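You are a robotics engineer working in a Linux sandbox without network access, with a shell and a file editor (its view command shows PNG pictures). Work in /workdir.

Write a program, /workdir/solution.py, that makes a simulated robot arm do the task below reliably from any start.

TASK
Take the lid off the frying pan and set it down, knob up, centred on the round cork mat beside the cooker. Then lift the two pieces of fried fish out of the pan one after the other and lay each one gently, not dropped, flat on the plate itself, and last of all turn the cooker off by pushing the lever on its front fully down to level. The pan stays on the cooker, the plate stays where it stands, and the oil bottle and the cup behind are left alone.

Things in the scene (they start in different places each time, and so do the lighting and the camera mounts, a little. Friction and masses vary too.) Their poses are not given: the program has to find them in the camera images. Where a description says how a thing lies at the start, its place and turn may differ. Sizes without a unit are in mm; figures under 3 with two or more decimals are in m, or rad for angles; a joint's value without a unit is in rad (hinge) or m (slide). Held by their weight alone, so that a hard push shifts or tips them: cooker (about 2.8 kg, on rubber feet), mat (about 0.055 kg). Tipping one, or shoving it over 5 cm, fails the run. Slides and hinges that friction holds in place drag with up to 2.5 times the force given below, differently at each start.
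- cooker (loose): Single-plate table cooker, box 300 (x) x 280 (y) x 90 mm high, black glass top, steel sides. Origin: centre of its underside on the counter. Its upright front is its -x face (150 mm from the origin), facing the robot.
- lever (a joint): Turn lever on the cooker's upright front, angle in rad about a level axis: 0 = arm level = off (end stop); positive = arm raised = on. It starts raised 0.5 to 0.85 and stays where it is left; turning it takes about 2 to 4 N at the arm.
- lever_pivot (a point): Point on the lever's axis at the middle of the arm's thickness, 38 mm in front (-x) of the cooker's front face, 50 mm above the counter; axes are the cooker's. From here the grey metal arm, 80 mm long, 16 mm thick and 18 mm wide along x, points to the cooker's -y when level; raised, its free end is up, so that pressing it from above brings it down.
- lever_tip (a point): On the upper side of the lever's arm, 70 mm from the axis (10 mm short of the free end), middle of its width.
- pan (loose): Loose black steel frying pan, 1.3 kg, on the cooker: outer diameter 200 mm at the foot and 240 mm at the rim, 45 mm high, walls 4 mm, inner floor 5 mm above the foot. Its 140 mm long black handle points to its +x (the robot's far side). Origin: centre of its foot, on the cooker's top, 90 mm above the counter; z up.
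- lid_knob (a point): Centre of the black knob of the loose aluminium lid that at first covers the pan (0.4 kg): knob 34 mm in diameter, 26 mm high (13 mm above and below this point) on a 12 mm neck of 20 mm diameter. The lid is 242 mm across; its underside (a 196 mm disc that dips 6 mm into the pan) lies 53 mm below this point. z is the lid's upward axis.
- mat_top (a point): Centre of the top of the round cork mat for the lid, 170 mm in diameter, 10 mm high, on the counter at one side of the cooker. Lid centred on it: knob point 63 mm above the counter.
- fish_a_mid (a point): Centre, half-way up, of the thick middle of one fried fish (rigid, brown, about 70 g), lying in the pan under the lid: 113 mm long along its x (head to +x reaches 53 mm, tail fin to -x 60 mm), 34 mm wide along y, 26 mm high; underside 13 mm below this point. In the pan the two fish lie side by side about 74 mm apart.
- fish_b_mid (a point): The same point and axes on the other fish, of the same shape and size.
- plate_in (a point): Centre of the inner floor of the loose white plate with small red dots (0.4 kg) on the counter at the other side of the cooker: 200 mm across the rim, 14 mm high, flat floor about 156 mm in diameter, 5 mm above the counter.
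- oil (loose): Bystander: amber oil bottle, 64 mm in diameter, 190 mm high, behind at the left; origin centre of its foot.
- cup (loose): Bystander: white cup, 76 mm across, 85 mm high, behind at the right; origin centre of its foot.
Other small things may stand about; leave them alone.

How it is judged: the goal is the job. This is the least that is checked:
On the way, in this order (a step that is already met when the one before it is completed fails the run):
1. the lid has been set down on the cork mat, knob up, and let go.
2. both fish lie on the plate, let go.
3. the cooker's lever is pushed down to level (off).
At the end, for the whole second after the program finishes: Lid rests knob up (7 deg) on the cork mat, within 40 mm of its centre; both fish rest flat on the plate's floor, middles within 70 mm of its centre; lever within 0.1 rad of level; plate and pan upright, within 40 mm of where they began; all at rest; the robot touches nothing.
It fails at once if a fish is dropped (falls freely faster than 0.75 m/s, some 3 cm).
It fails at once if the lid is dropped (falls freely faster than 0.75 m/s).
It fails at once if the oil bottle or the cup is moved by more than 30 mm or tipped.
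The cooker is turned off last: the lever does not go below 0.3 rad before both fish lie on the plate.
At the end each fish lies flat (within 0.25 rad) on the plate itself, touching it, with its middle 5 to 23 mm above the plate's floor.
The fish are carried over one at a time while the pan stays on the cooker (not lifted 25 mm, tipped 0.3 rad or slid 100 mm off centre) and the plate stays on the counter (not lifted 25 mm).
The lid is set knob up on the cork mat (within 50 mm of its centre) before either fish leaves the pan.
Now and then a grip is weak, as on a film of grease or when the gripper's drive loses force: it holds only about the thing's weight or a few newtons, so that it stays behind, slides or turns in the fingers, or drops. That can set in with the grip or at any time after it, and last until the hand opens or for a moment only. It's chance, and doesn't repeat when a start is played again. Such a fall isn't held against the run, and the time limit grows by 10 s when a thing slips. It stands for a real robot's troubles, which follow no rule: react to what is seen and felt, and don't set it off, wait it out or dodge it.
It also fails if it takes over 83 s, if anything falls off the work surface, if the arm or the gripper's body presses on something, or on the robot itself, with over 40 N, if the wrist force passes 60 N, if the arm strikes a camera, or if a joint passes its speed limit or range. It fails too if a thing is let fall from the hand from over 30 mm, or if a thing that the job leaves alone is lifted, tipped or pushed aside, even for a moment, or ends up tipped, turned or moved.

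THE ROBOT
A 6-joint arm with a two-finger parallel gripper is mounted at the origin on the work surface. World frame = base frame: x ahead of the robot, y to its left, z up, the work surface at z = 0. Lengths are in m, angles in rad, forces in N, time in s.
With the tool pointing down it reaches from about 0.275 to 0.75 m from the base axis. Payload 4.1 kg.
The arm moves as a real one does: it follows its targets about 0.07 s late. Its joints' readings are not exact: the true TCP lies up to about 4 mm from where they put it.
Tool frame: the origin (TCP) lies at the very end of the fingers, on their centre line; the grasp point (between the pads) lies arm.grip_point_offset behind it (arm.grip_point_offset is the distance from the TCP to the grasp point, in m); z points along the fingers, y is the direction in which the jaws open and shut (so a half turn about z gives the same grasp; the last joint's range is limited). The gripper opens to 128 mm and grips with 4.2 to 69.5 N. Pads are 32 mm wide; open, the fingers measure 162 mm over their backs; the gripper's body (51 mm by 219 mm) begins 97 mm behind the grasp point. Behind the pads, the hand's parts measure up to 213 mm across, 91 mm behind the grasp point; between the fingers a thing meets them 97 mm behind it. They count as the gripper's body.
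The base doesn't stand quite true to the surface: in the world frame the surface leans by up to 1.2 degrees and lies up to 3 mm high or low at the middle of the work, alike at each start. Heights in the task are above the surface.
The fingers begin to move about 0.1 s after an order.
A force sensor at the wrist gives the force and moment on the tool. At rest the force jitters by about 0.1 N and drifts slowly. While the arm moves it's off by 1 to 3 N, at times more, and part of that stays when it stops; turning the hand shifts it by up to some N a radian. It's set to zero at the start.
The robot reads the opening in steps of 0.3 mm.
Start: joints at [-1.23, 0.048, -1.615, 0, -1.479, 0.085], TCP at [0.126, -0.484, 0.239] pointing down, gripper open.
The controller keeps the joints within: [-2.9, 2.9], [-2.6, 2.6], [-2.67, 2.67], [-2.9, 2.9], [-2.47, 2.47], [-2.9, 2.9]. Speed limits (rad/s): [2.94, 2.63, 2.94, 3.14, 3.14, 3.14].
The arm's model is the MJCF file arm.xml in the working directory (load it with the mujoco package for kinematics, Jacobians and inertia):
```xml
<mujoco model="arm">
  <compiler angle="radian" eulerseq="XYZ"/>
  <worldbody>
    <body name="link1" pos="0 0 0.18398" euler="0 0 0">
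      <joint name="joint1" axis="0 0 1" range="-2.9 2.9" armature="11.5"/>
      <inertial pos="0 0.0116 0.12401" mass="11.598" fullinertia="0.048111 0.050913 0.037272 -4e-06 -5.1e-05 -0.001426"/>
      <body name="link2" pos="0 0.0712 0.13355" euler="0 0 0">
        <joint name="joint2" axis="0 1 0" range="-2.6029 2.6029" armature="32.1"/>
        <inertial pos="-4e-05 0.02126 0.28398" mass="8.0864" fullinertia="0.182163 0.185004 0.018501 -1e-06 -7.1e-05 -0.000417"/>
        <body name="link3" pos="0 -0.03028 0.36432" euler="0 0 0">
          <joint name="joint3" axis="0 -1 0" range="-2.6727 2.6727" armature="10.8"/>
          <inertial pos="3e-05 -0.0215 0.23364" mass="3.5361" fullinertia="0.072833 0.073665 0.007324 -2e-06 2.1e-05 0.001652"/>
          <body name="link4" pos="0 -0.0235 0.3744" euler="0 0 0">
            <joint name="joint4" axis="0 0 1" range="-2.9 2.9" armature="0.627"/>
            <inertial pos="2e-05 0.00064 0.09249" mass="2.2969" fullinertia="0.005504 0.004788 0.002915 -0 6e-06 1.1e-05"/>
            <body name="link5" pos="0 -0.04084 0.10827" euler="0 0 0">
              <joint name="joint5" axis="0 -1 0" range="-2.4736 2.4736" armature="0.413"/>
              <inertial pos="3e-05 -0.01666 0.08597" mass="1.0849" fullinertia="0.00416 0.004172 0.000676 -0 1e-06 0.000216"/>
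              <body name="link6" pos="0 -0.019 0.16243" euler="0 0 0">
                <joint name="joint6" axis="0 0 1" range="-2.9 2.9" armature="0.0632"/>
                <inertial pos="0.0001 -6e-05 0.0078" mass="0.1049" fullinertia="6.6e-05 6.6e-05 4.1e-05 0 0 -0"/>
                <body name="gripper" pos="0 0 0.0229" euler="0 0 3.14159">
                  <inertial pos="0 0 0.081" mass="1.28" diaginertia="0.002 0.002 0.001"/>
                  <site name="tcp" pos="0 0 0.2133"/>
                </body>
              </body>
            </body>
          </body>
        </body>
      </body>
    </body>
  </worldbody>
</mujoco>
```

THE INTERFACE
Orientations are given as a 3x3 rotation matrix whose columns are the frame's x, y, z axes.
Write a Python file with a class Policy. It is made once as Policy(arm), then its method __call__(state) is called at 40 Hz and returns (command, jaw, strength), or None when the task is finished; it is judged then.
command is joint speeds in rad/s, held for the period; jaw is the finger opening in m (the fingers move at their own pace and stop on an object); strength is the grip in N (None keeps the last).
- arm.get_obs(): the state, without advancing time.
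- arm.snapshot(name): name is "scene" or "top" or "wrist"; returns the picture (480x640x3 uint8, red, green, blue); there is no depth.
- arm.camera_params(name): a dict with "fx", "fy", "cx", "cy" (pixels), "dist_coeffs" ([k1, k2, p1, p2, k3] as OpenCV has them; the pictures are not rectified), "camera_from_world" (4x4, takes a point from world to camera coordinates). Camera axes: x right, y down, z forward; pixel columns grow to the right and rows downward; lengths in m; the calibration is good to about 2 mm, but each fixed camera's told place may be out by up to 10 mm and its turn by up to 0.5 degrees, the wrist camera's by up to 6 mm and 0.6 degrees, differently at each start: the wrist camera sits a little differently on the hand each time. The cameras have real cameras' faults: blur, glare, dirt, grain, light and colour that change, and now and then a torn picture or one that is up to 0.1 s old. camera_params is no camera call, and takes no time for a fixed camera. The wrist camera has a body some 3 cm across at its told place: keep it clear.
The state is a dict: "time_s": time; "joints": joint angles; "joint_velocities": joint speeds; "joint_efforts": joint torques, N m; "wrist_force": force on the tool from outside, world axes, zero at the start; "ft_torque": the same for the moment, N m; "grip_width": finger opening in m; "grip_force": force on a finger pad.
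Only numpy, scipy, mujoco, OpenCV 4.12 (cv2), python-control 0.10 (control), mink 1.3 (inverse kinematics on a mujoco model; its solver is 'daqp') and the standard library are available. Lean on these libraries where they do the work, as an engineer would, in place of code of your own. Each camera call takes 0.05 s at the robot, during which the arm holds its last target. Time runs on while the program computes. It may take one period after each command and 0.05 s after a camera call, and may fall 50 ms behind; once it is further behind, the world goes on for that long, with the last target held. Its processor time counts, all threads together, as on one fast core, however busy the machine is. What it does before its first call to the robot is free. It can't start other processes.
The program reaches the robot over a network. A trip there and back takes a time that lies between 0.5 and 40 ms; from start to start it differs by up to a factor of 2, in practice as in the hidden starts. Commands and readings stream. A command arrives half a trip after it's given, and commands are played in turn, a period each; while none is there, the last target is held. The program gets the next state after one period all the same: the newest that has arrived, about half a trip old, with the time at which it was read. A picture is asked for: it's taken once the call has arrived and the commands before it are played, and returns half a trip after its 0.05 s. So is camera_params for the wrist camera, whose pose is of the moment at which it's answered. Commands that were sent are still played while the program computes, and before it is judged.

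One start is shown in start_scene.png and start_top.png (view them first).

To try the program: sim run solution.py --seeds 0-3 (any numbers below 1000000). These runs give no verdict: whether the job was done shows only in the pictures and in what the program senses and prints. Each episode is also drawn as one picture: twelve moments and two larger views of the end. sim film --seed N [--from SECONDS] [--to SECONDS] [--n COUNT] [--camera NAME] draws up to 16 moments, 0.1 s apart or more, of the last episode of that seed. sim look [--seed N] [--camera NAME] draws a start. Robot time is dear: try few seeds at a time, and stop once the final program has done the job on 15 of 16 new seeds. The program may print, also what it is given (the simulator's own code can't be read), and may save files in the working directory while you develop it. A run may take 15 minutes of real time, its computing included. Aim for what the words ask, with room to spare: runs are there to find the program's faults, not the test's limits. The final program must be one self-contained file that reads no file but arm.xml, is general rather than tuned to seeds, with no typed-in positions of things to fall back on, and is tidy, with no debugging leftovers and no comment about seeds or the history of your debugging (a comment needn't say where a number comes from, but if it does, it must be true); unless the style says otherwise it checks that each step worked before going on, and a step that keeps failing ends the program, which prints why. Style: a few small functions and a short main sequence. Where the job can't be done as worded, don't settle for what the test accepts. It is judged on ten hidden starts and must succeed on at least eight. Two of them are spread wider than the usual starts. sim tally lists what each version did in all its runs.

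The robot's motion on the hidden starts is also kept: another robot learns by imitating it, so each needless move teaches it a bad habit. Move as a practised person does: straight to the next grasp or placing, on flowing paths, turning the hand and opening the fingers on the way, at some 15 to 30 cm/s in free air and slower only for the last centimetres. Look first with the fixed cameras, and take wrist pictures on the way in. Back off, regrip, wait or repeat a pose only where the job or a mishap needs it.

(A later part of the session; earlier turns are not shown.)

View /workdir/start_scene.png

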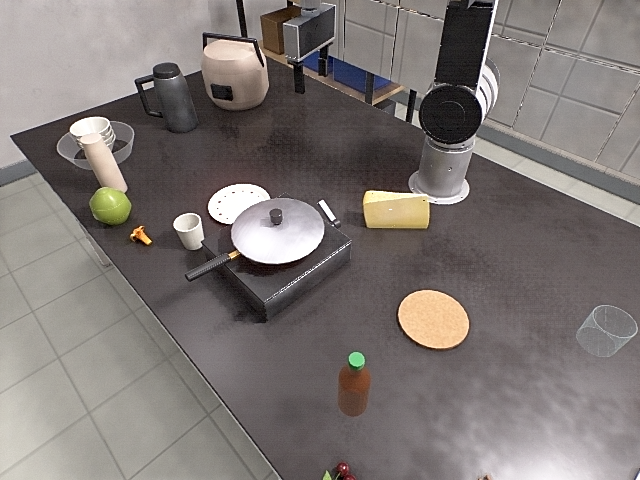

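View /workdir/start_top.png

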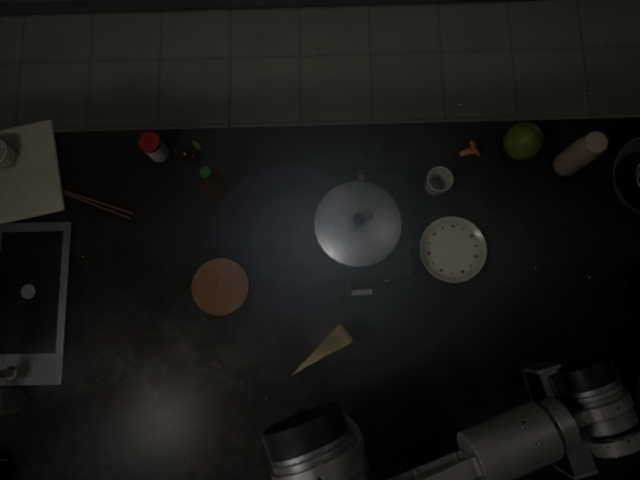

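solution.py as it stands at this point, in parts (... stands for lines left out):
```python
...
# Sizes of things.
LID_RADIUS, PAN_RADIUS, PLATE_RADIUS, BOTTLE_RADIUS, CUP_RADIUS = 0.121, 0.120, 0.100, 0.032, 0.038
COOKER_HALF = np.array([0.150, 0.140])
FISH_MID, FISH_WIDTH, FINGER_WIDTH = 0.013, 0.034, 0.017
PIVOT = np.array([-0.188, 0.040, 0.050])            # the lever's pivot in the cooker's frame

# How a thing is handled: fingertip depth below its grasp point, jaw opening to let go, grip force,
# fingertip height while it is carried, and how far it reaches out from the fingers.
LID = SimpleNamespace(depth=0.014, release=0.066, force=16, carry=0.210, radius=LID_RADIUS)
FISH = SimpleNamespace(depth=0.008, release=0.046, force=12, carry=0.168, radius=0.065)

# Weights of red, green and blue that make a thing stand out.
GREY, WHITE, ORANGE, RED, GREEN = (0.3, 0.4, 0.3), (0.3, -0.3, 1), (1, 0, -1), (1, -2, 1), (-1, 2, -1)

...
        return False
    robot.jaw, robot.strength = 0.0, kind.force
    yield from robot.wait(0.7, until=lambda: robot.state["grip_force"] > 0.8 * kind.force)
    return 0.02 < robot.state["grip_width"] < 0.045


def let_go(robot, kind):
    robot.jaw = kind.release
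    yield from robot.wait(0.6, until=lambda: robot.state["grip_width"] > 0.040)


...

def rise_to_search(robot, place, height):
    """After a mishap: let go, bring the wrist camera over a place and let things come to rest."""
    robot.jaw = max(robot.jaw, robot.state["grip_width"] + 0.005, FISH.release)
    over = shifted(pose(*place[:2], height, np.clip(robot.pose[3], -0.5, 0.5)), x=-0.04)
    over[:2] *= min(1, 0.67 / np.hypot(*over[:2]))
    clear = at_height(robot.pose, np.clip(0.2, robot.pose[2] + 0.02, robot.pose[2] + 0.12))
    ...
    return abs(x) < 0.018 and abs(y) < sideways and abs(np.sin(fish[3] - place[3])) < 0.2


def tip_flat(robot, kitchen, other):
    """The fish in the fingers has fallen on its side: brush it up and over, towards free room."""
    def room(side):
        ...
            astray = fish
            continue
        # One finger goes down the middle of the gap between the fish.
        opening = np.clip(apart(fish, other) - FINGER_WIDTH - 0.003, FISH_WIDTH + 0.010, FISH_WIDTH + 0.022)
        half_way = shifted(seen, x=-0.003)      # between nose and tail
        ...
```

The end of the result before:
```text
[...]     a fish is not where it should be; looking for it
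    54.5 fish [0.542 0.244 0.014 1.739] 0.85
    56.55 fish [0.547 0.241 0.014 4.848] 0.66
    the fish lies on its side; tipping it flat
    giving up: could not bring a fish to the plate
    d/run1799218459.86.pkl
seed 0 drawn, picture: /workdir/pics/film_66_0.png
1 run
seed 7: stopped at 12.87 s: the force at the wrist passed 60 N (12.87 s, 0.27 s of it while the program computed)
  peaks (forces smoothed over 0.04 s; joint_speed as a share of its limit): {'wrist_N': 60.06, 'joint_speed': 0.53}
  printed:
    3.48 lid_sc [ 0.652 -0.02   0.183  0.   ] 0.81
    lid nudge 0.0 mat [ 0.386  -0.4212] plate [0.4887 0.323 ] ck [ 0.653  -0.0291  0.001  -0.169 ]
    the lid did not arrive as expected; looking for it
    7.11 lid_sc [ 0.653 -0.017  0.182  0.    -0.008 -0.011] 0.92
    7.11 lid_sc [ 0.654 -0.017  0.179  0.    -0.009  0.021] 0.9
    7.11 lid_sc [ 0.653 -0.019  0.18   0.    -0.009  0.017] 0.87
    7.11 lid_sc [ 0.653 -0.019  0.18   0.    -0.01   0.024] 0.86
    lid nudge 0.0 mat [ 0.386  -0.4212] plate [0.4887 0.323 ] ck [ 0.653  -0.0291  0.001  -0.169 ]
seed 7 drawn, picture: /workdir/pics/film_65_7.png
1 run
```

```bash
cd /workdir; sim film --seed 0 --from 32.0 --to 34.4 --n 16 --camera wrist
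```

```text
picture: /workdir/pics/part_3_0.png
```

View /workdir/pics/part_3_0.png

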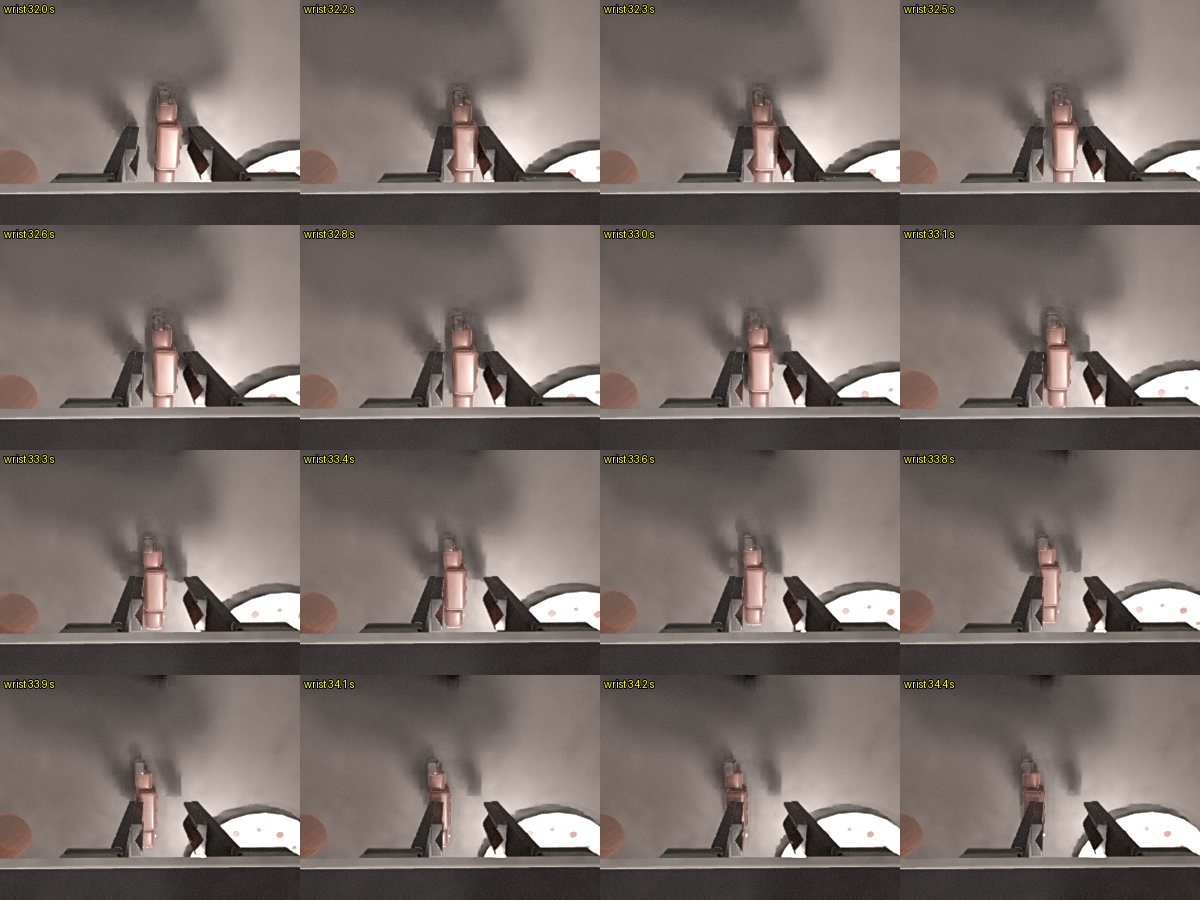

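```bash
cd /workdir; python - <<'E'
s=open('solution.py').read()
def rep(a,b):
    global s
    assert s.count(a)==1,a
    s=s.replace(a,b)
def between(a,b,new):
    global s
    i=s.index(a);j=s.index(b,i);s=s[:i]+new+s[j:]
between("# How a thing is handled","# Weights of","""# How a thing is handled: fingertip depth below its grasp point, its width between the pads, jaw opening
# to let go, grip force, fingertip height while it is carried, and how far it reaches out from the fingers.
LID = SimpleNamespace(depth=0.014, width=0.034, release=0.066, force=16, carry=0.210, radius=LID_RADIUS)
FISH = SimpleNamespace(depth=0.008, width=0.034, release=0.046, force=12, carry=0.168, radius=0.065)
FISH_BY_ENDS = SimpleNamespace(depth=0.0, width=0.113, release=0.128, force=16)

""")
rep("FISH_MID, FISH_WIDTH, FINGER_WIDTH = 0.013, 0.034, 0.017","FISH_MID, FINGER_WIDTH = 0.013, 0.017")
s=s.replace("FISH_WIDTH","FISH.width")
rep('return 0.02 < robot.state["grip_width"] < 0.045','return abs(robot.state["grip_width"] - kind.width) < 0.012')
rep('robot.state["grip_width"] > 0.040)','robot.state["grip_width"] > kind.width + 0.006)')
between("def tip_flat","def serve",'''def roll_flat(robot, place):
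    """A fish stands on its side at a place: take it by nose and tail and roll it over its edge."""
    print("the fish fell on its side; rolling it flat")
    middle = standing(place, PLATE_FLOOR + FISH.width / 2)
    middle[3] = hand_yaw(place[3] + np.pi / 2, 0.0, place)
    lean = pose(0, 0, 0, pitch=0.48)
    yield from robot.move([(shifted(robot.pose, z=0.09), FAST)])
    robot.jaw = FISH_BY_ENDS.release
    yield from robot.move([(shifted(middle + lean, z=0.085), NEAR)])
    if (yield from grip(robot, FISH_BY_ENDS, middle + lean, FISH_BY_ENDS.release, careful=True)):
        yield from robot.move([(shifted(middle, z=0.015) + lean, SLOW), (shifted(middle, z=0.015) - lean, SLOW),
                               (shifted(middle, x=0.011, z=0.006) - lean, SLOW)])
        yield from let_go(robot, FISH_BY_ENDS)


''')
rep('''        if held and robot.state["grip_width"] < FISH.width - 0.005:
            yield from tip_flat(robot, kitchen, other)
            held = False
        astray = (yield from carry(robot, kitchen, FISH, goal)) if held else seen
        if astray is None:
            break
''','''        on_side = held and robot.state["grip_width"] < FISH.width - 0.005
        astray = (yield from carry(robot, kitchen, FISH, goal)) if held else seen
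        if astray is None and on_side:
            yield from roll_flat(robot, goal)
            astray = goal
        if astray is None:
            break
''')
rep('''    robot.jaw = max(robot.jaw, robot.state["grip_width"] + 0.005, FISH.release)
''','''    robot.jaw = max(robot.jaw, min(robot.state["grip_width"] + 0.005, 0.128), FISH.release)
''')
open('solution.py','w').write(s)
E
sed -i 's/    _n\[0\]+=1/    _n[0]+=kind is FISH/; s/_n\[0\]!=2/_n[0]!=WHICH or kind is not FISH/' side.py
g(){ (cat solution.py dbg.py side.py; echo "DX,DY,WHICH=$2,$3,$4") > inj_$1.py; sim run inj_$1.py --seeds $1 --film > d/o_$1.txt; }; g 0 0.17 -0.11 2 & g 10 0.17 0.06 1 & wait;  cat d/o_0.txt d/o_10.txt
```

```text
seed 0: ran (61.21 s, 1.15 s of it while the program computed)
  peaks (forces smoothed over 0.04 s; joint_speed as a share of its limit): {'wrist_N': 20.51, 'joint_speed': 0.77}
  printed:
    3.46 lid_sc [ 0.675 -0.057  0.183  0.   ] 0.87
    lid nudge 0.0 mat [ 0.4966 -0.4264] plate [0.3928 0.3478] ck [ 0.6662 -0.0662  0.0011 -0.1505]
    8.58 touch dz -0.4 w 0.0336
    8.78 fish [ 0.67  -0.023  0.109  0.123] 0.91
    8.78 fish [ 0.693 -0.091  0.109 -2.918] 0.9
    11.46 fish [ 0.674 -0.025  0.109  0.12 ] 0.86
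    16.76 touch dz -0.7 w 0.0339
    20.11 fish [ 0.695 -0.091  0.109 -2.869] 0.83
    24.93 touch dz -0.6 w 0.0343
    w 0.11245000000000001
    a fish is not where it should be; looking for it
    35.54 fish [0.56  0.237 0.014 4.671] 0.81
    38.23 fish [0.561 0.233 0.014 4.69 ] 0.9
    44.61 touch dz -0.8 w 0.026
    the fish fell on its side; rolling it flat
    a fish is not where it should be; looking for it
    53.91 fish [ 0.395  0.319  0.019 -3.069] 0.78
    56.42 fish [0.393 0.386 0.019 0.131] 0.86
    56.42 fish [0.397 0.323 0.019 3.233] 0.83
    56.7 cooker [ 0.664 -0.065  0.001 -0.137 -0.557  0.   ] 0.7
    58.95 touch dz -0.5 w 0.0003
    d/run1799218652.28.pkl
seed 0 drawn, picture: /workdir/pics/film_67_0.png
1 run
seed 10: stopped at 20.72 s: the force at the wrist passed 60 N (20.72 s, 0.32 s of it while the program computed)
  peaks (forces smoothed over 0.04 s; joint_speed as a share of its limit): {'wrist_N': 61.06, 'joint_speed': 0.71}
  printed:
    3.55 lid_sc [ 0.674 -0.066  0.183  0.   ] 0.83
    lid nudge 0.0 mat [0.4709 0.3726] plate [ 0.3856 -0.4523] ck [ 0.673  -0.0597  0.001  -0.0908]
    9.0 touch dz -0.1 w 0.0336
    9.2 fish [ 0.688 -0.098  0.109 -2.468] 0.9
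    9.2 fish [ 0.657 -0.033  0.109  0.674] 0.9
    12.26 fish [ 0.689 -0.098  0.109 -2.459] 0.94
    17.01 touch dz -0.7 w 0.0339
seed 10 drawn, picture: /workdir/pics/film_68_10.png
1 run
```

View /workdir/pics/film_67_0.png

View /workdir/pics/film_68_10.png

```bash
cd /workdir; sim film --seed 0 --from 48.5 --to 54 --n 16 --camera wrist; cat solution.py
```

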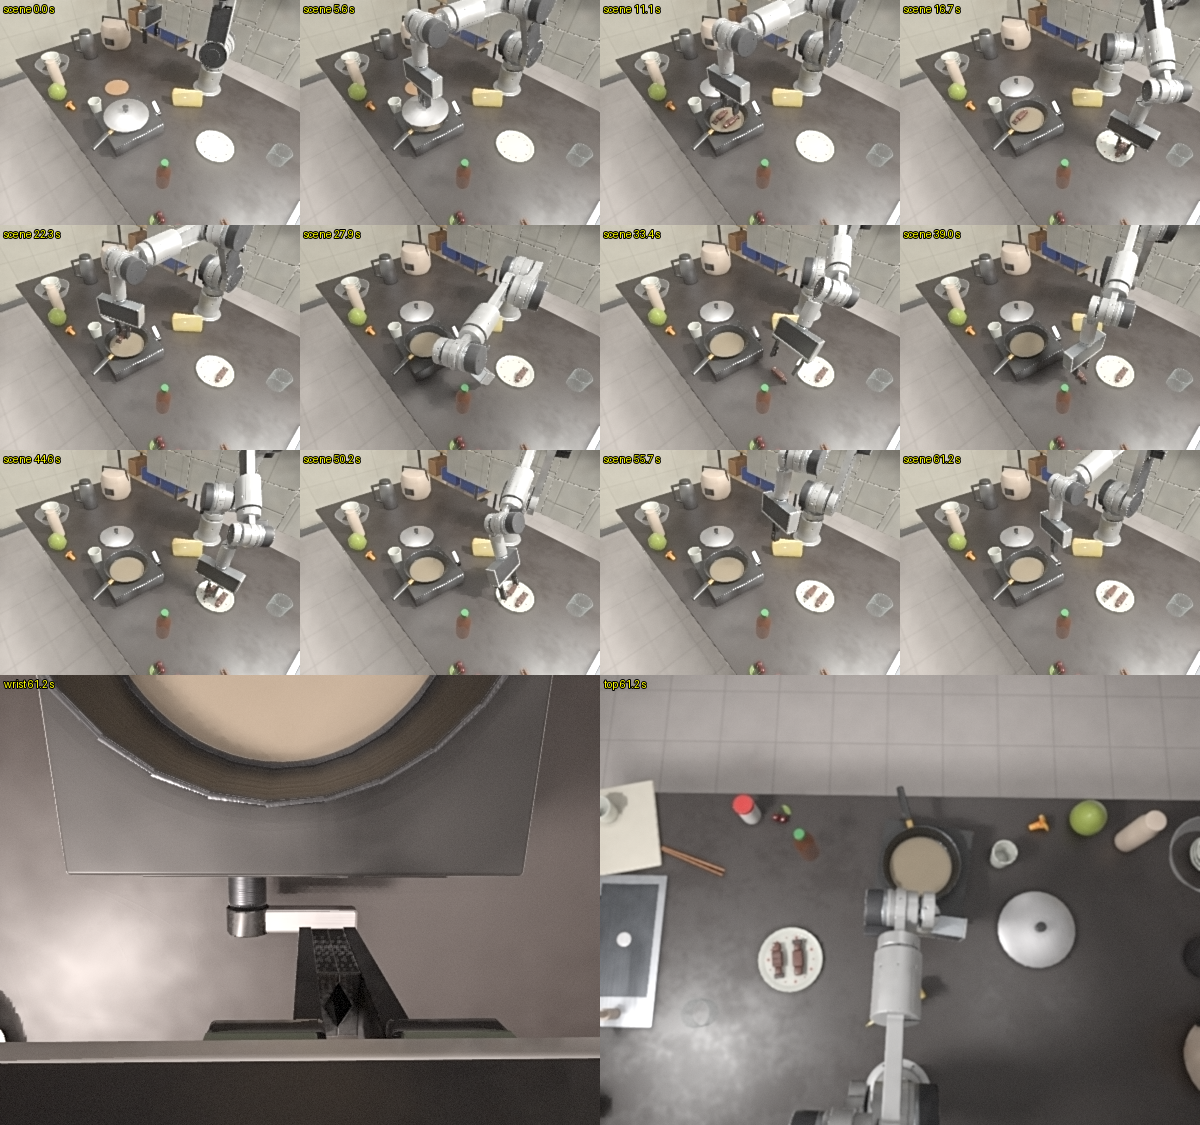

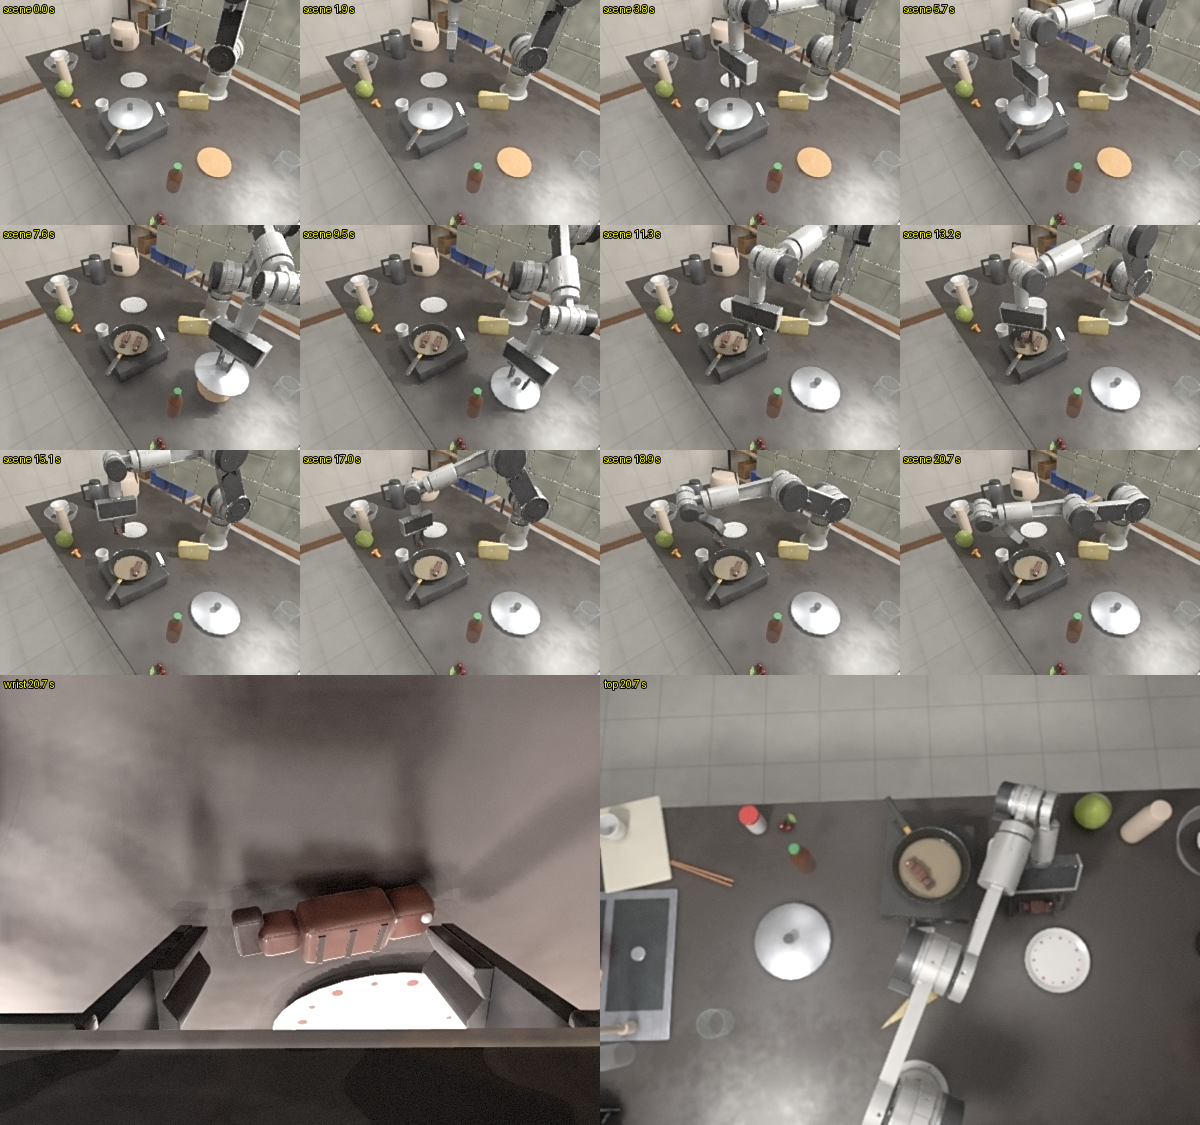

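```text
picture: /workdir/pics/part_4_0.png
"""Uncover the frying pan, serve the two fish on the plate and turn the cooker off.

A pose is (x, y, z, yaw, roll, pitch); all angles zero is an upright thing, or the hand pointing
down. Things are found by fitting their known outlines to the pictures. Motions are generators
that yield one command a period.
"""
from collections import deque
from types import SimpleNamespace

import cv2
import mink
import mujoco
import numpy as np
from scipy.spatial.transform import Rotation
from scipy.stats import qmc

DT = 0.025
FAST, NEAR, SLOW, CREEP = 0.28, 0.14, 0.04, 0.011   # m/s
TURN = 1.3                                          # rad/s
TRIES = 5

# Heights above the counter.
COOKER_TOP, PAN_FLOOR, KNOB_ON_PAN, BOTTLE_TOP, CUP_TOP = 0.090, 0.095, 0.182, 0.190, 0.085
MAT_TOP, KNOB_ON_MAT, PLATE_FLOOR, PLATE_RIM, LEVER_OFF = 0.010, 0.063, 0.005, 0.014, 0.058

# Sizes of things.
LID_RADIUS, PAN_RADIUS, PLATE_RADIUS, BOTTLE_RADIUS, CUP_RADIUS = 0.121, 0.120, 0.100, 0.032, 0.038
COOKER_HALF = np.array([0.150, 0.140])
FISH_MID, FINGER_WIDTH = 0.013, 0.017
PIVOT = np.array([-0.188, 0.040, 0.050])            # the lever's pivot in the cooker's frame

# How a thing is handled: fingertip depth below its grasp point, its width between the pads, jaw opening
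# to let go, grip force, fingertip height while it is carried, and how far it reaches out from the fingers.
LID = SimpleNamespace(depth=0.014, width=0.034, release=0.066, force=16, carry=0.210, radius=LID_RADIUS)
FISH = SimpleNamespace(depth=0.008, width=0.034, release=0.046, force=12, carry=0.168, radius=0.065)
FISH_BY_ENDS = SimpleNamespace(depth=0.0, width=0.113, release=0.128, force=16)

# Weights of red, green and blue that make a thing stand out.
GREY, WHITE, ORANGE, RED, GREEN = (0.3, 0.4, 0.3), (0.3, -0.3, 1), (1, 0, -1), (1, -2, 1), (-1, 2, -1)

LOG_SCALE = np.float32(180 * np.log(np.arange(256) + 80))   # turns a colour cast into a mere offset
HAND_DOWN = np.diag([1.0, -1.0, -1.0, 1.0])
SPREAD = qmc.Halton(6, seed=0).random(20000) * 2 - 1


class Failure(Exception):
    """A step did not work and cannot be put right."""


# ---------------------------------------------------------------- geometry

def pose(x, y, z, yaw=0.0, roll=0.0, pitch=0.0):
    return np.array([x, y, z, yaw, roll, pitch], float)


def frames(poses):
    """The 4x4 transforms of one pose or of an array of them."""
    poses = np.asarray(poses, float)
    out = np.zeros(poses.shape[:-1] + (4, 4))
    out[..., :3, :3] = Rotation.from_euler("ZXY", poses[..., 3:]).as_matrix()
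    out[..., :3, 3], out[..., 3, 3] = poses[..., :3], 1
    return out


def shifted(p, x=0.0, y=0.0, z=0.0):
    """Pose p moved along its own axes."""
    return np.r_[(frames(p) @ [x, y, z, 1])[:3], p[3:]]


def at_height(p, z):
    """The upright pose over p at height z."""
    return pose(p[0], p[1], z, p[3])


def apart(a, b):
    return np.hypot(*(a[:2] - b[:2]))


def counter(p):
    """Height of the counter in the base frame; the lean was measured by touching things on it."""
    return 0.0055 - 0.007 * p[0] - 0.004 * p[1]


def standing(p, height):
    """The upright pose over p at a height above the counter."""
    return at_height(p, counter(p) + height)


def ring(radius, z, count):
    """A circle as rows of (point, outward normal)."""
    a = np.linspace(0, 2 * np.pi, count, endpoint=False)
    normals = np.c_[np.cos(a), np.sin(a), 0 * a]
    return np.c_[radius * normals + [0, 0, z], normals]


def line(start, end, normal, count):
    """A straight edge, given in mm, as rows of (point, outward normal)."""
    return np.c_[np.linspace(start, end, count + 2)[1:-1] / 1000, np.tile(normal, (count, 1))]


def fish_pattern():
    """Points on and around a fish, and how red each should be."""
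    x, y = (a.ravel() for a in np.mgrid[-69:64:6, -27:28:4.5])
    red = np.zeros(len(x))
    for middle, half_length, half_width, level in (
            (0, 25, 17, 1), (37, 16, 13, 1), (-35, 14, 10, 1), (-54, 6, 16, 0.5)):
        depth = np.minimum(half_length - abs(x - middle), half_width - abs(y))
        red = np.maximum(red, level * np.clip(0.5 + depth / 4, 0, 1))
    return np.c_[x, y, np.full(len(x), 5)] / 1000, (red - red.mean()) / red.std()


LID_RIM, KNOB_TOP = ring(0.1205, -0.043, 40), ring(0.017, 0.013, 20)
PLATE_EDGE, MAT_EDGE = ring(PLATE_RADIUS, 0, 32), ring(0.085, 0, 32)
BOTTLE_CAP, CUP_RIM = ring(0.015, 0, 16), ring(CUP_RADIUS, 0, 24)
FISH_POINTS, FISH_REDNESS = fish_pattern()
COOKER_EDGES = np.r_[line((-150, -140, 90), (-150, 140, 90), (-1, 0, 0), 24),
                     line((-150, 138, 90), (150, 138, 90), (0, 1, 0), 14),
                     line((-150, -138, 90), (150, -138, 90), (0, -1, 0), 14)]
LEVER_EDGES = np.r_[line((-9, -13, 8), (-9, -80, 8), (-1, 0, 0), 10),
                    line((9, -13, 8), (9, -80, 8), (1, 0, 0), 10),
                    line((-9, -80, 8), (9, -80, 8), (0, -1, 0), 5),
                    line((-9, -13, 8), (9, -13, 8), (0, 1, 0), 3)]
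OPEN_FINGERS = np.vstack([np.r_[line((16, 64 * s, -5), (16, 80 * s, -5), (1, 0, 0), 8),
                                line((16, 80 * s, -5), (16, 81 * s, -65), (0, s, 0), 10),
                                line((-16, 64 * s, -5), (-16, 64 * s, -45), (0, -s, 0), 8)] for s in (1, -1)])


# ---------------------------------------------------------------- vision

class View:
    """One undistorted picture and the pose of the camera that took it."""

    def __init__(self, image, params, from_world):
        self.lens = np.array([[params["fx"], 0, params["cx"]], [0, params["fy"], params["cy"]], [0, 0, 1]])
        self.from_world = from_world
        self.image = cv2.undistort(image, self.lens, np.array(params["dist_coeffs"]))
        self.channels = {}

    def channel(self, colour):
        """The smoothed picture in one colour, and its grain."""
        if colour not in self.channels:
            image = cv2.LUT(self.image, LOG_SCALE) if colour == RED else self.image
            plane = cv2.GaussianBlur(image @ np.float32(colour), (0, 0), 1.0)
            grain = np.median(abs(plane[::8, 4::8] - plane[::8, ::8]))
            self.channels[colour] = plane, 3 * grain + 2
        return self.channels[colour]

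    def sample(self, places, points, colour):
        """Picture values at a thing's points for each of its places; NaN outside the picture."""
        to_pixels = np.float32(self.lens @ self.from_world[:3] @ places)
        u, v, w = (to_pixels[:, i] @ np.float32(np.c_[points, np.ones(len(points))]).T for i in range(3))
        return cv2.remap(self.channel(colour)[0], u / w, v / w, cv2.INTER_LINEAR, borderValue=np.nan)

    def contrast(self, places, outline, reach, colour=GREY):
        """How much brighter (-1 to 1) each point of an outline is just inside than just outside."""
        points, out = outline[:, :3], outline[:, 3:] * reach
        step = np.nan_to_num(self.sample(places, points - out, colour) - self.sample(places, points + out, colour))
        return step / (abs(step) + self.channel(colour)[1])


def search(score, views, centre, span, count=1000, reach=(0.006, 0.0015)):
    """The pose within centre +- span that scores best over the views, and that score.

    Poses are tried all over the range, then in ever tighter swarms around the best ones, while
    the distance at which edges are felt shrinks from reach[0] to reach[1].
    """
    poses = centre + SPREAD[:count] * span
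    swarm = 2.5 * span / count ** (1 / np.count_nonzero(span))
    for i, distance in enumerate(np.geomspace(*reach, 9)):
        places = frames(poses)
        scores = np.mean([score(view, places, distance) for view in views], axis=0)
        best = poses[np.argsort(-scores)[:max(30 - 5 * i, 5)]]
        near = np.repeat(best, 180 // len(best), axis=0)
        poses = np.r_[best, near + SPREAD[200 * i:][:len(near)] * swarm * 0.68 ** i]
        poses[:, :3] = np.clip(poses[:, :3], (centre - span)[:3], (centre + span)[:3])
    return best[0], scores.max()


def lid_score(view, places, reach):
    return (0.65 * view.contrast(places, LID_RIM, reach).mean(1)
            - 0.35 * view.contrast(places, KNOB_TOP, reach).mean(1))


def outline_score(outline, colour=GREY):
    """The score of a thing that has more of a colour than its surroundings."""
    return lambda view, places, reach: view.contrast(places, outline, reach, colour).mean(1)


def finger_score(view, places, reach):
    return -view.contrast(places, OPEN_FINGERS, reach).mean(1)


def fish_score(view, places, _reach):
    """Correlation of the picture's redness with a fish's shape."""
    red = np.nan_to_num(view.sample(places, FISH_POINTS, RED))
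    return red @ FISH_REDNESS / len(FISH_REDNESS) / np.sqrt(red.var(1) + 9)


def cooker_score(view, places, reach):
    """Fit of the cooker's top edges and its lever; the pose's roll stands for the lever's angle."""
    lever, body = places.copy(), places.copy()
    body[:, :3, 2] = 0, 0, 1
    body[:, :3, 1] = np.cross(body[:, :3, 2], body[:, :3, 0])
    lever[:, :, 3] = body @ np.r_[PIVOT, 1]
    return (abs(view.contrast(body, COOKER_EDGES, reach)).mean(1)
            + abs(view.contrast(lever, LEVER_EDGES, reach)).mean(1)) / 2


def locate(views, score, centre, span):
    """A round thing's (pose, score) in each view. Any view may propose it; the others back it up."""
    proposals = []
    for view in views:
        rough, _ = search(score, [view], centre, span, int(50000 * span[0] * span[1]) + 1000, (0.016, 0.005))
        proposals.append([search(score, [v], standing(rough, centre[2]), pose(0.035, 0.035, 0), 400, (0.008, 0.004))
                          for v in views])
    return max(proposals, key=lambda seen: sum(max(fit, 0.25) for _, fit in seen))


def find_cooker(views, pan):
    """The cooker's pose under the pan; the first view, if it shows the cooker well, has the last word."""
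    rough, _ = search(cooker_score, views, standing(pan, 0) + pose(0, 0, 0, 0, -0.68),
                      pose(0.035, 0.035, 0, 0.65, 0.18), 7000, (0.006, 0.003))
    exact, fit = search(cooker_score, views[:1], rough, pose(0.015, 0.015, 0, 0.1, 0.15), 1000, (0.005, 0.003))
    return standing(exact if fit > 0.5 else rough, 0)


def find_fish(views, kitchen, near, radius, other=None):
    """The best fish within a radius of a place, apart from another fish, and its score."""
    def score(view, places, reach):
        places[:, 2, 3] = support(kitchen, places[:, :2, 3].T) + FISH_MID
        free = other is None or np.hypot(*(places[:, :2, 3] - other[:2]).T) > 0.03
        return fish_score(view, places, reach) * free

    count = min(int(1.5e6 * radius ** 2) + 800, len(SPREAD))
    rough, _ = search(score, views, at_height(near, 0), pose(radius, radius, 0, np.pi), count)
    either_way = (search(score, views, rough + pose(0, 0, 0, turn), pose(0.015, 0.015, 0, 0.15), 150) for turn in (0, np.pi))
    fish, fit = max(either_way, key=lambda result: result[1])
    return at_height(fish, support(kitchen, fish) + FISH_MID), fit


def support(kitchen, xy):
    """Height of what a thing at xy (one point, or rows of x and y) would lie on."""
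    x, y = xy[0], xy[1]
    dx, dy, yaw = x - kitchen.cooker[0], y - kitchen.cooker[1], kitchen.cooker[3]
    on_cooker = ((abs(dx * np.cos(yaw) + dy * np.sin(yaw)) < COOKER_HALF[0])
                 & (abs(dy * np.cos(yaw) - dx * np.sin(yaw)) < COOKER_HALF[1]))
    in_pan = np.hypot(x - kitchen.pan[0], y - kitchen.pan[1]) < PAN_RADIUS
    on_plate = np.hypot(x - kitchen.plate[0], y - kitchen.plate[1]) < PLATE_RADIUS
    return counter(xy) + np.select([in_pan, on_cooker, on_plate], [PAN_FLOOR, COOKER_TOP, PLATE_FLOOR])


# ---------------------------------------------------------------- robot

class Robot:
    """The arm, its hand and its cameras."""

    def __init__(self, arm):
        self.arm = arm
        model = mujoco.MjModel.from_xml_path("arm.xml")
        self.target, self.measured = mink.Configuration(model), mink.Configuration(model)
        self.task = mink.FrameTask("tcp", "site", position_cost=1.0, orientation_cost=0.3, lm_damping=1e-3)
        self.limits = [mink.ConfigurationLimit(model),
                       mink.VelocityLimit(model, {model.joint(i).name: 1.0 for i in range(6)})]
        self.forces = deque(maxlen=20)
        self.jaw, self.strength = 0.128, LID.force
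        self.state = self.pose = self.wrist_params = self.wrist_from_tool = None
        self.errors = {"top": np.zeros(6), "scene": np.zeros(6)}    # where each camera puts things, less the truth

    def sense(self, state):
        self.state = state
        self.measured.update(state["joints"])
        self.forces.append(state["wrist_force"][2])
        if self.pose is None:
            self.target.update(state["joints"])
            tool = self.tool()
            self.pose = np.r_[tool[:3, 3], Rotation.from_matrix((tool @ HAND_DOWN)[:3, :3]).as_euler("ZXY")]

    def tool(self):
        return self.measured.get_transform_frame_to_world("tcp", "site").as_matrix()

    def here(self):
        """Where the fingertips really are; they trail the commanded pose."""
        return np.r_[self.tool()[:3, 3], self.pose[3:]]

    def jolt(self):
        """How far the upward force on the hand has jumped above that of the last half second."""
        return self.forces[-1] - np.median(self.forces)

    def command(self, p):
        before, self.pose = self.target.q, p
        self.task.set_target(mink.SE3.from_matrix(frames(p) @ HAND_DOWN))
        for _ in range(2):
            speeds = mink.solve_ik(self.target, [self.task], DT, "daqp", 1e-6, limits=self.limits)
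            self.target.integrate_inplace(speeds, DT)
        return (self.target.q - before) / DT, self.jaw, self.strength

    def wait(self, seconds, until=lambda: False):
        for _ in range(round(seconds / DT)):
            if until():
                return
            yield self.command(self.pose)

    def move(self, legs, touch=lambda: False, abort=lambda: False):
        """Follow (pose, speed) legs with rounded corners; returns whether touch() ended the move.

        On touch() the hand stays where it is; on abort() it brakes smoothly.
        """
        window = np.hanning(21)[1:-1]
        path = [self.pose]
        for p, speed in legs:
            seconds = max(np.linalg.norm((p - path[-1])[:3]) / speed, abs(p - path[-1])[3:].max() / TURN)
            if seconds > 0:
                path += list(np.linspace(path[-1], p, max(round(seconds / DT), 1) + 1)[1:])
        recent = deque([self.pose] * len(window), maxlen=len(window))
        ahead = deque(path + path[-1:] * (len(window) - 2))
        braking = False
        while ahead:
            if touch():
                yield self.command(np.r_[self.pose[:2], self.here()[2], self.pose[3:]])
                return True
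            if not braking and abort():
                braking, ahead = True, deque([recent[-1]] * len(window))
            recent.append(ahead.popleft())
            yield self.command(window @ np.array(recent) / window.sum())
< truncated lines 326-377 >
...ttle)[:2] * max(room / apart(p, kitchen.bottle) - 1, 0)
        across.append(p)
    return [(p, FAST) for p in (at_height(start, height - rise), *across, at_height(goal, height - fall), goal)]


def lid_place(kitchen):
    """The mat's centre, or as near to it as the lid fits beside the cup, the bottle and the cooker."""
    inside = np.linalg.inv(frames(kitchen.cooker)) @ np.r_[kitchen.mat[:3], 1]
    cooker_edge = shifted(kitchen.cooker, *np.clip(inside[:2], -COOKER_HALF, COOKER_HALF))
    shift = np.zeros(6)
    for thing, radius in 3 * [(kitchen.cup, CUP_RADIUS), (kitchen.bottle, BOTTLE_RADIUS), (cooker_edge, 0)]:
        away = (kitchen.mat + shift - thing)[:2]
        shift[:2] += away * max((LID_RADIUS + radius + 0.012) / np.hypot(*away) - 1, 0)
    return standing(kitchen.mat + shift * 0.03 / max(np.hypot(*shift[:2]), 0.03), KNOB_ON_MAT)


def fish_places(kitchen, yaw):
    """Two places side by side on the plate, the one farther from the pan first."""
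    if apart(kitchen.plate, kitchen.bottle) < 0.24:     # keep the hand's long side off the bottle
        yaw = np.arctan2(*(kitchen.bottle - kitchen.plate)[1::-1])
    centre = standing(pose(*kitchen.plate[:3], yaw), PLATE_FLOOR + FISH_MID)
    return sorted((shifted(centre, y=y) for y in (-0.032, 0.032)), key=lambda p: -apart(p, kitchen.pan))


def level_lever(cooker, along, height, out=0.0):
    """The hand's pose at a distance along the lever from its pivot and a height above the counter."""
    return standing(shifted(cooker, PIVOT[0] - 0.002 - out, PIVOT[1] - along), height)


# ---------------------------------------------------------------- steps

def survey(robot):
    """Find the things on the counter with the fixed cameras, of which the top one is the more exact."""
    things = {"lid": (lid_score, pose(0.55, 0, KNOB_ON_PAN), pose(0.3, 0.45, 0)),
              "plate": (outline_score(PLATE_EDGE), pose(0.5, 0, PLATE_RIM), pose(0.3, 0.62, 0)),
              "mat": (outline_score(MAT_EDGE, ORANGE), pose(0.5, 0, MAT_TOP), pose(0.3, 0.62, 0)),
              "bottle": (outline_score(BOTTLE_CAP, GREEN), pose(0.7, 0.35, BOTTLE_TOP), pose(0.2, 0.2, 0)),
              "cup": (outline_score(CUP_RIM, WHITE), pose(0.7, -0.35, CUP_TOP), pose(0.2, 0.18, 0))}
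    seen = {}
    for attempt in range(TRIES):
        views = robot.fixed_view("top"), robot.fixed_view("scene")
        for name in [name for name in things if name not in seen]:
            places, fits = zip(*locate(views, *things[name]))
            if max(fits) > 0.6 - 0.06 * attempt:
                seen[name] = places, fits
        if len(seen) == len(things):
            break
    else:
        raise Failure("cannot see the " + ", ".join(name for name in things if name not in seen))

    # The first thing that both cameras see brings the scene camera into line with the top one.
    offset = next((places[1] - places[0] for places, fits in seen.values() if min(fits) > 0.55), np.zeros(6))
    robot.errors["scene"] += offset
    views[1].from_world = views[1].from_world @ frames(offset)
    kitchen = SimpleNamespace(**{name: places[0] if fits[0] > min(0.6, fits[1]) else places[1] - offset
                                 for name, (places, fits) in seen.items()})
    kitchen.cooker = find_cooker(views, kitchen.lid)
    return kitchen


def approach_lid(robot, kitchen):
    """Go to the lid, see it from close by, and correct all that the fixed cameras told by it."""
    robot.jaw = LID.release
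    yield from robot.move([(at_height(shifted(kitchen.lid, x=-0.04), 0.255), FAST)])
    lid = yield from robot.look(lambda view: search(lid_score, [view], kitchen.lid, pose(0.035, 0.035, 0), 600), 0.5)
    if lid is None:
        raise Failure("the wrist camera does not see the lid")
    error = kitchen.lid - lid
    for camera_error in robot.errors.values():
        camera_error += error
    for place in vars(kitchen).values():
        place -= error
    kitchen.pan = lid


def grip(robot, kind, thing, opening, careful):
    """Go down to a thing that lies below the hand and close on it; returns whether it is held."""
    grasp = shifted(thing, z=-kind.depth)
    grasp[3] = hand_yaw(grasp[3], robot.pose[3], grasp)
    robot.jaw = opening
    legs = [(shifted(grasp, z=0.04), 1.5 * NEAR), (grasp, 0.6 * SLOW if careful else 0.7 * NEAR)]
    blocked = yield from robot.move(legs, touch=lambda: robot.jolt() > 8)
    if blocked and robot.here()[2] > grasp[2] + 0.013:
        return False
    robot.jaw, robot.strength = 0.0, kind.force
    yield from robot.wait(0.7, until=lambda: robot.state["grip_force"] > 0.8 * kind.force)
    return abs(robot.state["grip_width"] - kind.width) < 0.012


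def let_go(robot, kind):
    robot.jaw = kind.release
    yield from robot.wait(0.6, until=lambda: robot.state["grip_width"] > kind.width + 0.006)


def carry(robot, kitchen, kind, goal):
    """Set the held thing down at goal.

    Returns None if it was felt to come to rest there, else the place where it went astray.
    """
    rest = shifted(goal, z=0.0015 - kind.depth)
    rest[3] = hand_yaw(rest[3], robot.pose[3], rest)
    lost = []

    def slipped():
        if not lost and robot.state["grip_width"] < 0.019:
            lost.append(robot.here())
        return bool(lost)

    def landed():
        above = robot.here()[2] - rest[2]
        return apart(robot.here(), rest) < 0.01 and above < 0.04 and robot.jolt() > (4.5 if above < 0.006 else 8)

    lifted = at_height(robot.pose, robot.pose[2] + 0.038)
    legs = [(lifted, 0.8 * NEAR), *route(kitchen, lifted, shifted(rest, z=0.045), kind.carry, kind.radius),
            (shifted(rest, z=0.022), NEAR), (shifted(rest, z=0.004), SLOW), (shifted(rest, z=-0.009), CREEP)]
    touched = yield from robot.move(legs, touch=landed, abort=slipped)
    if lost:
        return lost[0]
    seated = touched and robot.here()[2] < rest[2] + 0.006
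    yield from let_go(robot, kind)
    return None if seated else goal


def rise_to_search(robot, place, height):
    """After a mishap: let go, bring the wrist camera over a place and let things come to rest."""
    robot.jaw = max(robot.jaw, min(robot.state["grip_width"] + 0.005, 0.128), FISH.release)
    over = shifted(pose(*place[:2], height, np.clip(robot.pose[3], -0.5, 0.5)), x=-0.04)
    over[:2] *= min(1, 0.67 / np.hypot(*over[:2]))
    clear = at_height(robot.pose, np.clip(0.2, robot.pose[2] + 0.02, robot.pose[2] + 0.12))
    yield from robot.move([(clear, FAST), (over, FAST)])
    yield from robot.wait(0.1)


def find_fallen_lid(view, near):
    """The pose of a lid that may lie at any height and tilt, and its score."""
    span = pose(0.15, 0.15, 0.08, 0, 0.5, 0.5)
    lid, fit = search(lid_score, [view], pose(*near[:2], 0.125), span, len(SPREAD), (0.015, 0.006))
    for size, reach in (1.0, (0.006, 0.0035)), (0.6, (0.004, 0.002)), (0.3, (0.002, 0.0015)):
        lid, fit = search(lid_score, [view], lid, size * pose(0.012, 0.012, 0.04, 0, 0.2, 0.2), 1500, reach)
    return lid, fit


def follow_mat(robot, kitchen):
    """Note where the mat is now; a falling lid can shove it."""
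    views = robot.wrist_view(), robot.fixed_view("top"), robot.fixed_view("scene")
    seen = [search(outline_score(MAT_EDGE, ORANGE), [view], kitchen.mat, pose(0.14, 0.14, 0), 3000) for view in views]
    mat, fit = max(seen, key=lambda result: result[1])
    if fit > 0.4 and apart(mat, kitchen.mat) > 0.015:
        kitchen.mat = standing(mat, MAT_TOP)


def uncover(robot, kitchen):
    """Move the lid from the pan to the mat."""
    lid, goal, aside = kitchen.pan, lid_place(kitchen), np.zeros(6)
    for _ in range(TRIES):
        held = yield from grip(robot, LID, lid, LID.release, careful=lid is not kitchen.pan)
        astray = (yield from carry(robot, kitchen, LID, goal)) if held else lid
        if astray is None:
            return
        print("the lid did not arrive as expected; looking for it")
        yield from rise_to_search(robot, astray, 0.29)
        lid = yield from robot.look(lambda view: find_fallen_lid(view, astray), 0.55)
        if lid is None:
            raise Failure("lost sight of the lid")
        follow_mat(robot, kitchen)
        downhill = frames(lid)[:2, 2]
        level = np.hypot(*downhill) < 0.07
        if not level and apart(lid, goal) < 0.02:       # propped on something
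            aside[:2] += 0.012 * downhill / np.hypot(*downhill)
        goal = lid_place(kitchen) + aside
        if level and apart(lid, goal) < 0.012:
            return
        if level:
            lid = at_height(lid, lid[2])
    raise Failure("could not bring the lid to the mat")


def spot_fish(robot, kitchen):
    """Rough poses of both fish from the top camera, the one nearer to the plate first."""
    views = [robot.fixed_view("top")]
    first, fit = find_fish(views, kitchen, kitchen.pan, 0.055)
    if fit < 0.6:
        views = [robot.fixed_view("scene")]
        first, fit = find_fish(views, kitchen, kitchen.pan, 0.055)
    second, _ = find_fish(views, kitchen, 2 * kitchen.pan - first, 0.035, other=first)
    return sorted((first, second), key=lambda p: apart(p, kitchen.plate))


def lies_at(fish, place, sideways):
    """Whether a fish lies along a place, and no more than a distance to its side."""
    x, y = (np.linalg.inv(frames(place)) @ frames(fish))[:2, 3]
    return abs(x) < 0.018 and abs(y) < sideways and abs(np.sin(fish[3] - place[3])) < 0.2


def roll_flat(robot, place):
    """A fish stands on its side at a place: take it by nose and tail and roll it over its edge."""
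    print("the fish fell on its side; rolling it flat")
    middle = standing(place, PLATE_FLOOR + FISH.width / 2)
    middle[3] = hand_yaw(place[3] + np.pi / 2, 0.0, place)
    lean = pose(0, 0, 0, pitch=0.48)
    yield from robot.move([(shifted(robot.pose, z=0.09), FAST)])
    robot.jaw = FISH_BY_ENDS.release
    yield from robot.move([(shifted(middle + lean, z=0.085), NEAR)])
    if (yield from grip(robot, FISH_BY_ENDS, middle + lean, FISH_BY_ENDS.release, careful=True)):
        yield from robot.move([(shifted(middle, z=0.015) + lean, SLOW), (shifted(middle, z=0.015) - lean, SLOW),
                               (shifted(middle, x=0.011, z=0.006) - lean, SLOW)])
        yield from let_go(robot, FISH_BY_ENDS)


def serve(robot, kitchen, index, goal, astray=None):
    """Move one fish to its place on the plate; if it has gone astray, look for it first."""
    fish, other = kitchen.fish[index], kitchen.fish[1 - index]
    for _ in range(TRIES):
        if astray is not None:
            print("a fish is not where it should be; looking for it")
            yield from rise_to_search(robot, astray, 0.25)
            fish = yield from robot.look(lambda view: find_fish([view], kitchen, astray, 0.15, other), 0.6)
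            if fish is None:
                raise Failure("lost sight of a fish")
            if lies_at(fish, goal, 0.014 if apart(other, kitchen.plate) < PLATE_RADIUS else 0.006):
                break
        hover = pose(*fish[:2], max(fish[2] + 0.07, 0.14), hand_yaw(fish[3], robot.pose[3], fish))
        yield from robot.move(route(kitchen, robot.pose, hover, 0.175))
        seen = yield from robot.look(lambda view: find_fish([view], kitchen, fish, 0.025), 0.6)
        if seen is None:
            astray = fish
            continue
        # One finger goes down the middle of the gap between the fish.
        opening = np.clip(apart(fish, other) - FINGER_WIDTH - 0.003, FISH.width + 0.010, FISH.width + 0.022)
        half_way = shifted(seen, x=-0.003)      # between nose and tail
        held = yield from grip(robot, FISH, half_way, opening, careful=astray is not None)
        on_side = held and robot.state["grip_width"] < FISH.width - 0.005
        astray = (yield from carry(robot, kitchen, FISH, goal)) if held else seen
        if astray is None and on_side:
            yield from roll_flat(robot, goal)
            astray = goal
        if astray is None:
            break
    else:
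        raise Failure("could not bring a fish to the plate")
    kitchen.fish[index] = goal


def missing_fish(robot, kitchen):
    """Indices of the fish that neither fixed camera sees at their places on the plate."""
    missing = [0, 1]
    for name in ("top", "scene"):
        if missing:
            view = robot.fixed_view(name)
            missing = [i for i in missing if find_fish([view], kitchen, kitchen.fish[i], 0.02)[1] < 0.5]
    return missing


def approach_lever(robot, kitchen):
    """Close the fingers on the way to just above the lever."""
    legs = route(kitchen, robot.pose, level_lever(kitchen.cooker, 0.03, 0.15, out=0.015), 0.15)
    for command in robot.move(legs):
        if robot.here()[2] > 0.07:
            robot.jaw = 0.0
        yield command


def switch_off(robot, kitchen):
    """Press the lever along its arc until its end stop is felt at the height of a level lever."""
    for attempt in range(TRIES):
        start = kitchen.cooker + pose(0, 0, 0, 0, -0.45 if attempt else -0.68)
        span = pose(0.025, 0.025, 0, 0.13, 0.45 if attempt else 0.2)
        seen = yield from robot.look(lambda view: search(cooker_score, [view], start, span, 5000, (0.004, 0.0015)), 0.35)
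        if seen is not None:
            kitchen.cooker = standing(seen, 0)
        arc = [(level_lever(kitchen.cooker, along, height), speed) for along, height, speed in (
            (0.033, 0.122, NEAR), (0.045, 0.100, 0.07), (0.057, 0.072, 0.06),
            (0.058, LEVER_OFF + 0.005, SLOW), (0.058, LEVER_OFF - 0.009, CREEP))]
        level = counter(arc[-1][0]) + LEVER_OFF
        stopped = yield from robot.move(arc, touch=lambda: robot.jolt() > (7 if robot.here()[2] < level + 0.004 else 20))
        done = stopped and abs(robot.here()[2] - level) < 0.005
        yield from robot.move([(shifted(robot.pose, z=0.05), NEAR)])
        if done:
            return
        yield from approach_lever(robot, kitchen)
    raise Failure("the lever did not go down to level")


def job(robot):
    robot.calibrate_wrist_camera()
    kitchen = survey(robot)
    yield from approach_lid(robot, kitchen)
    yield from uncover(robot, kitchen)
    kitchen.fish = spot_fish(robot, kitchen)
    places = fish_places(kitchen, kitchen.fish[0][3])
    for index, place in enumerate(places):
        yield from serve(robot, kitchen, index, place)
    yield from approach_lever(robot, kitchen)
    for index in missing_fish(robot, kitchen):
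        yield from serve(robot, kitchen, index, places[index], astray=places[index])
        yield from approach_lever(robot, kitchen)
    yield from switch_off(robot, kitchen)


class Policy:
    def __init__(self, arm):
        cv2.setNumThreads(1)
        self.robot = Robot(arm)
        self.steps = job(self.robot)

    def __call__(self, state):
        self.robot.sense(state)
        try:
            return next(self.steps, None)
        except Failure as failure:
            print("giving up:", failure)
            return None
```

View /workdir/pics/part_4_0.png

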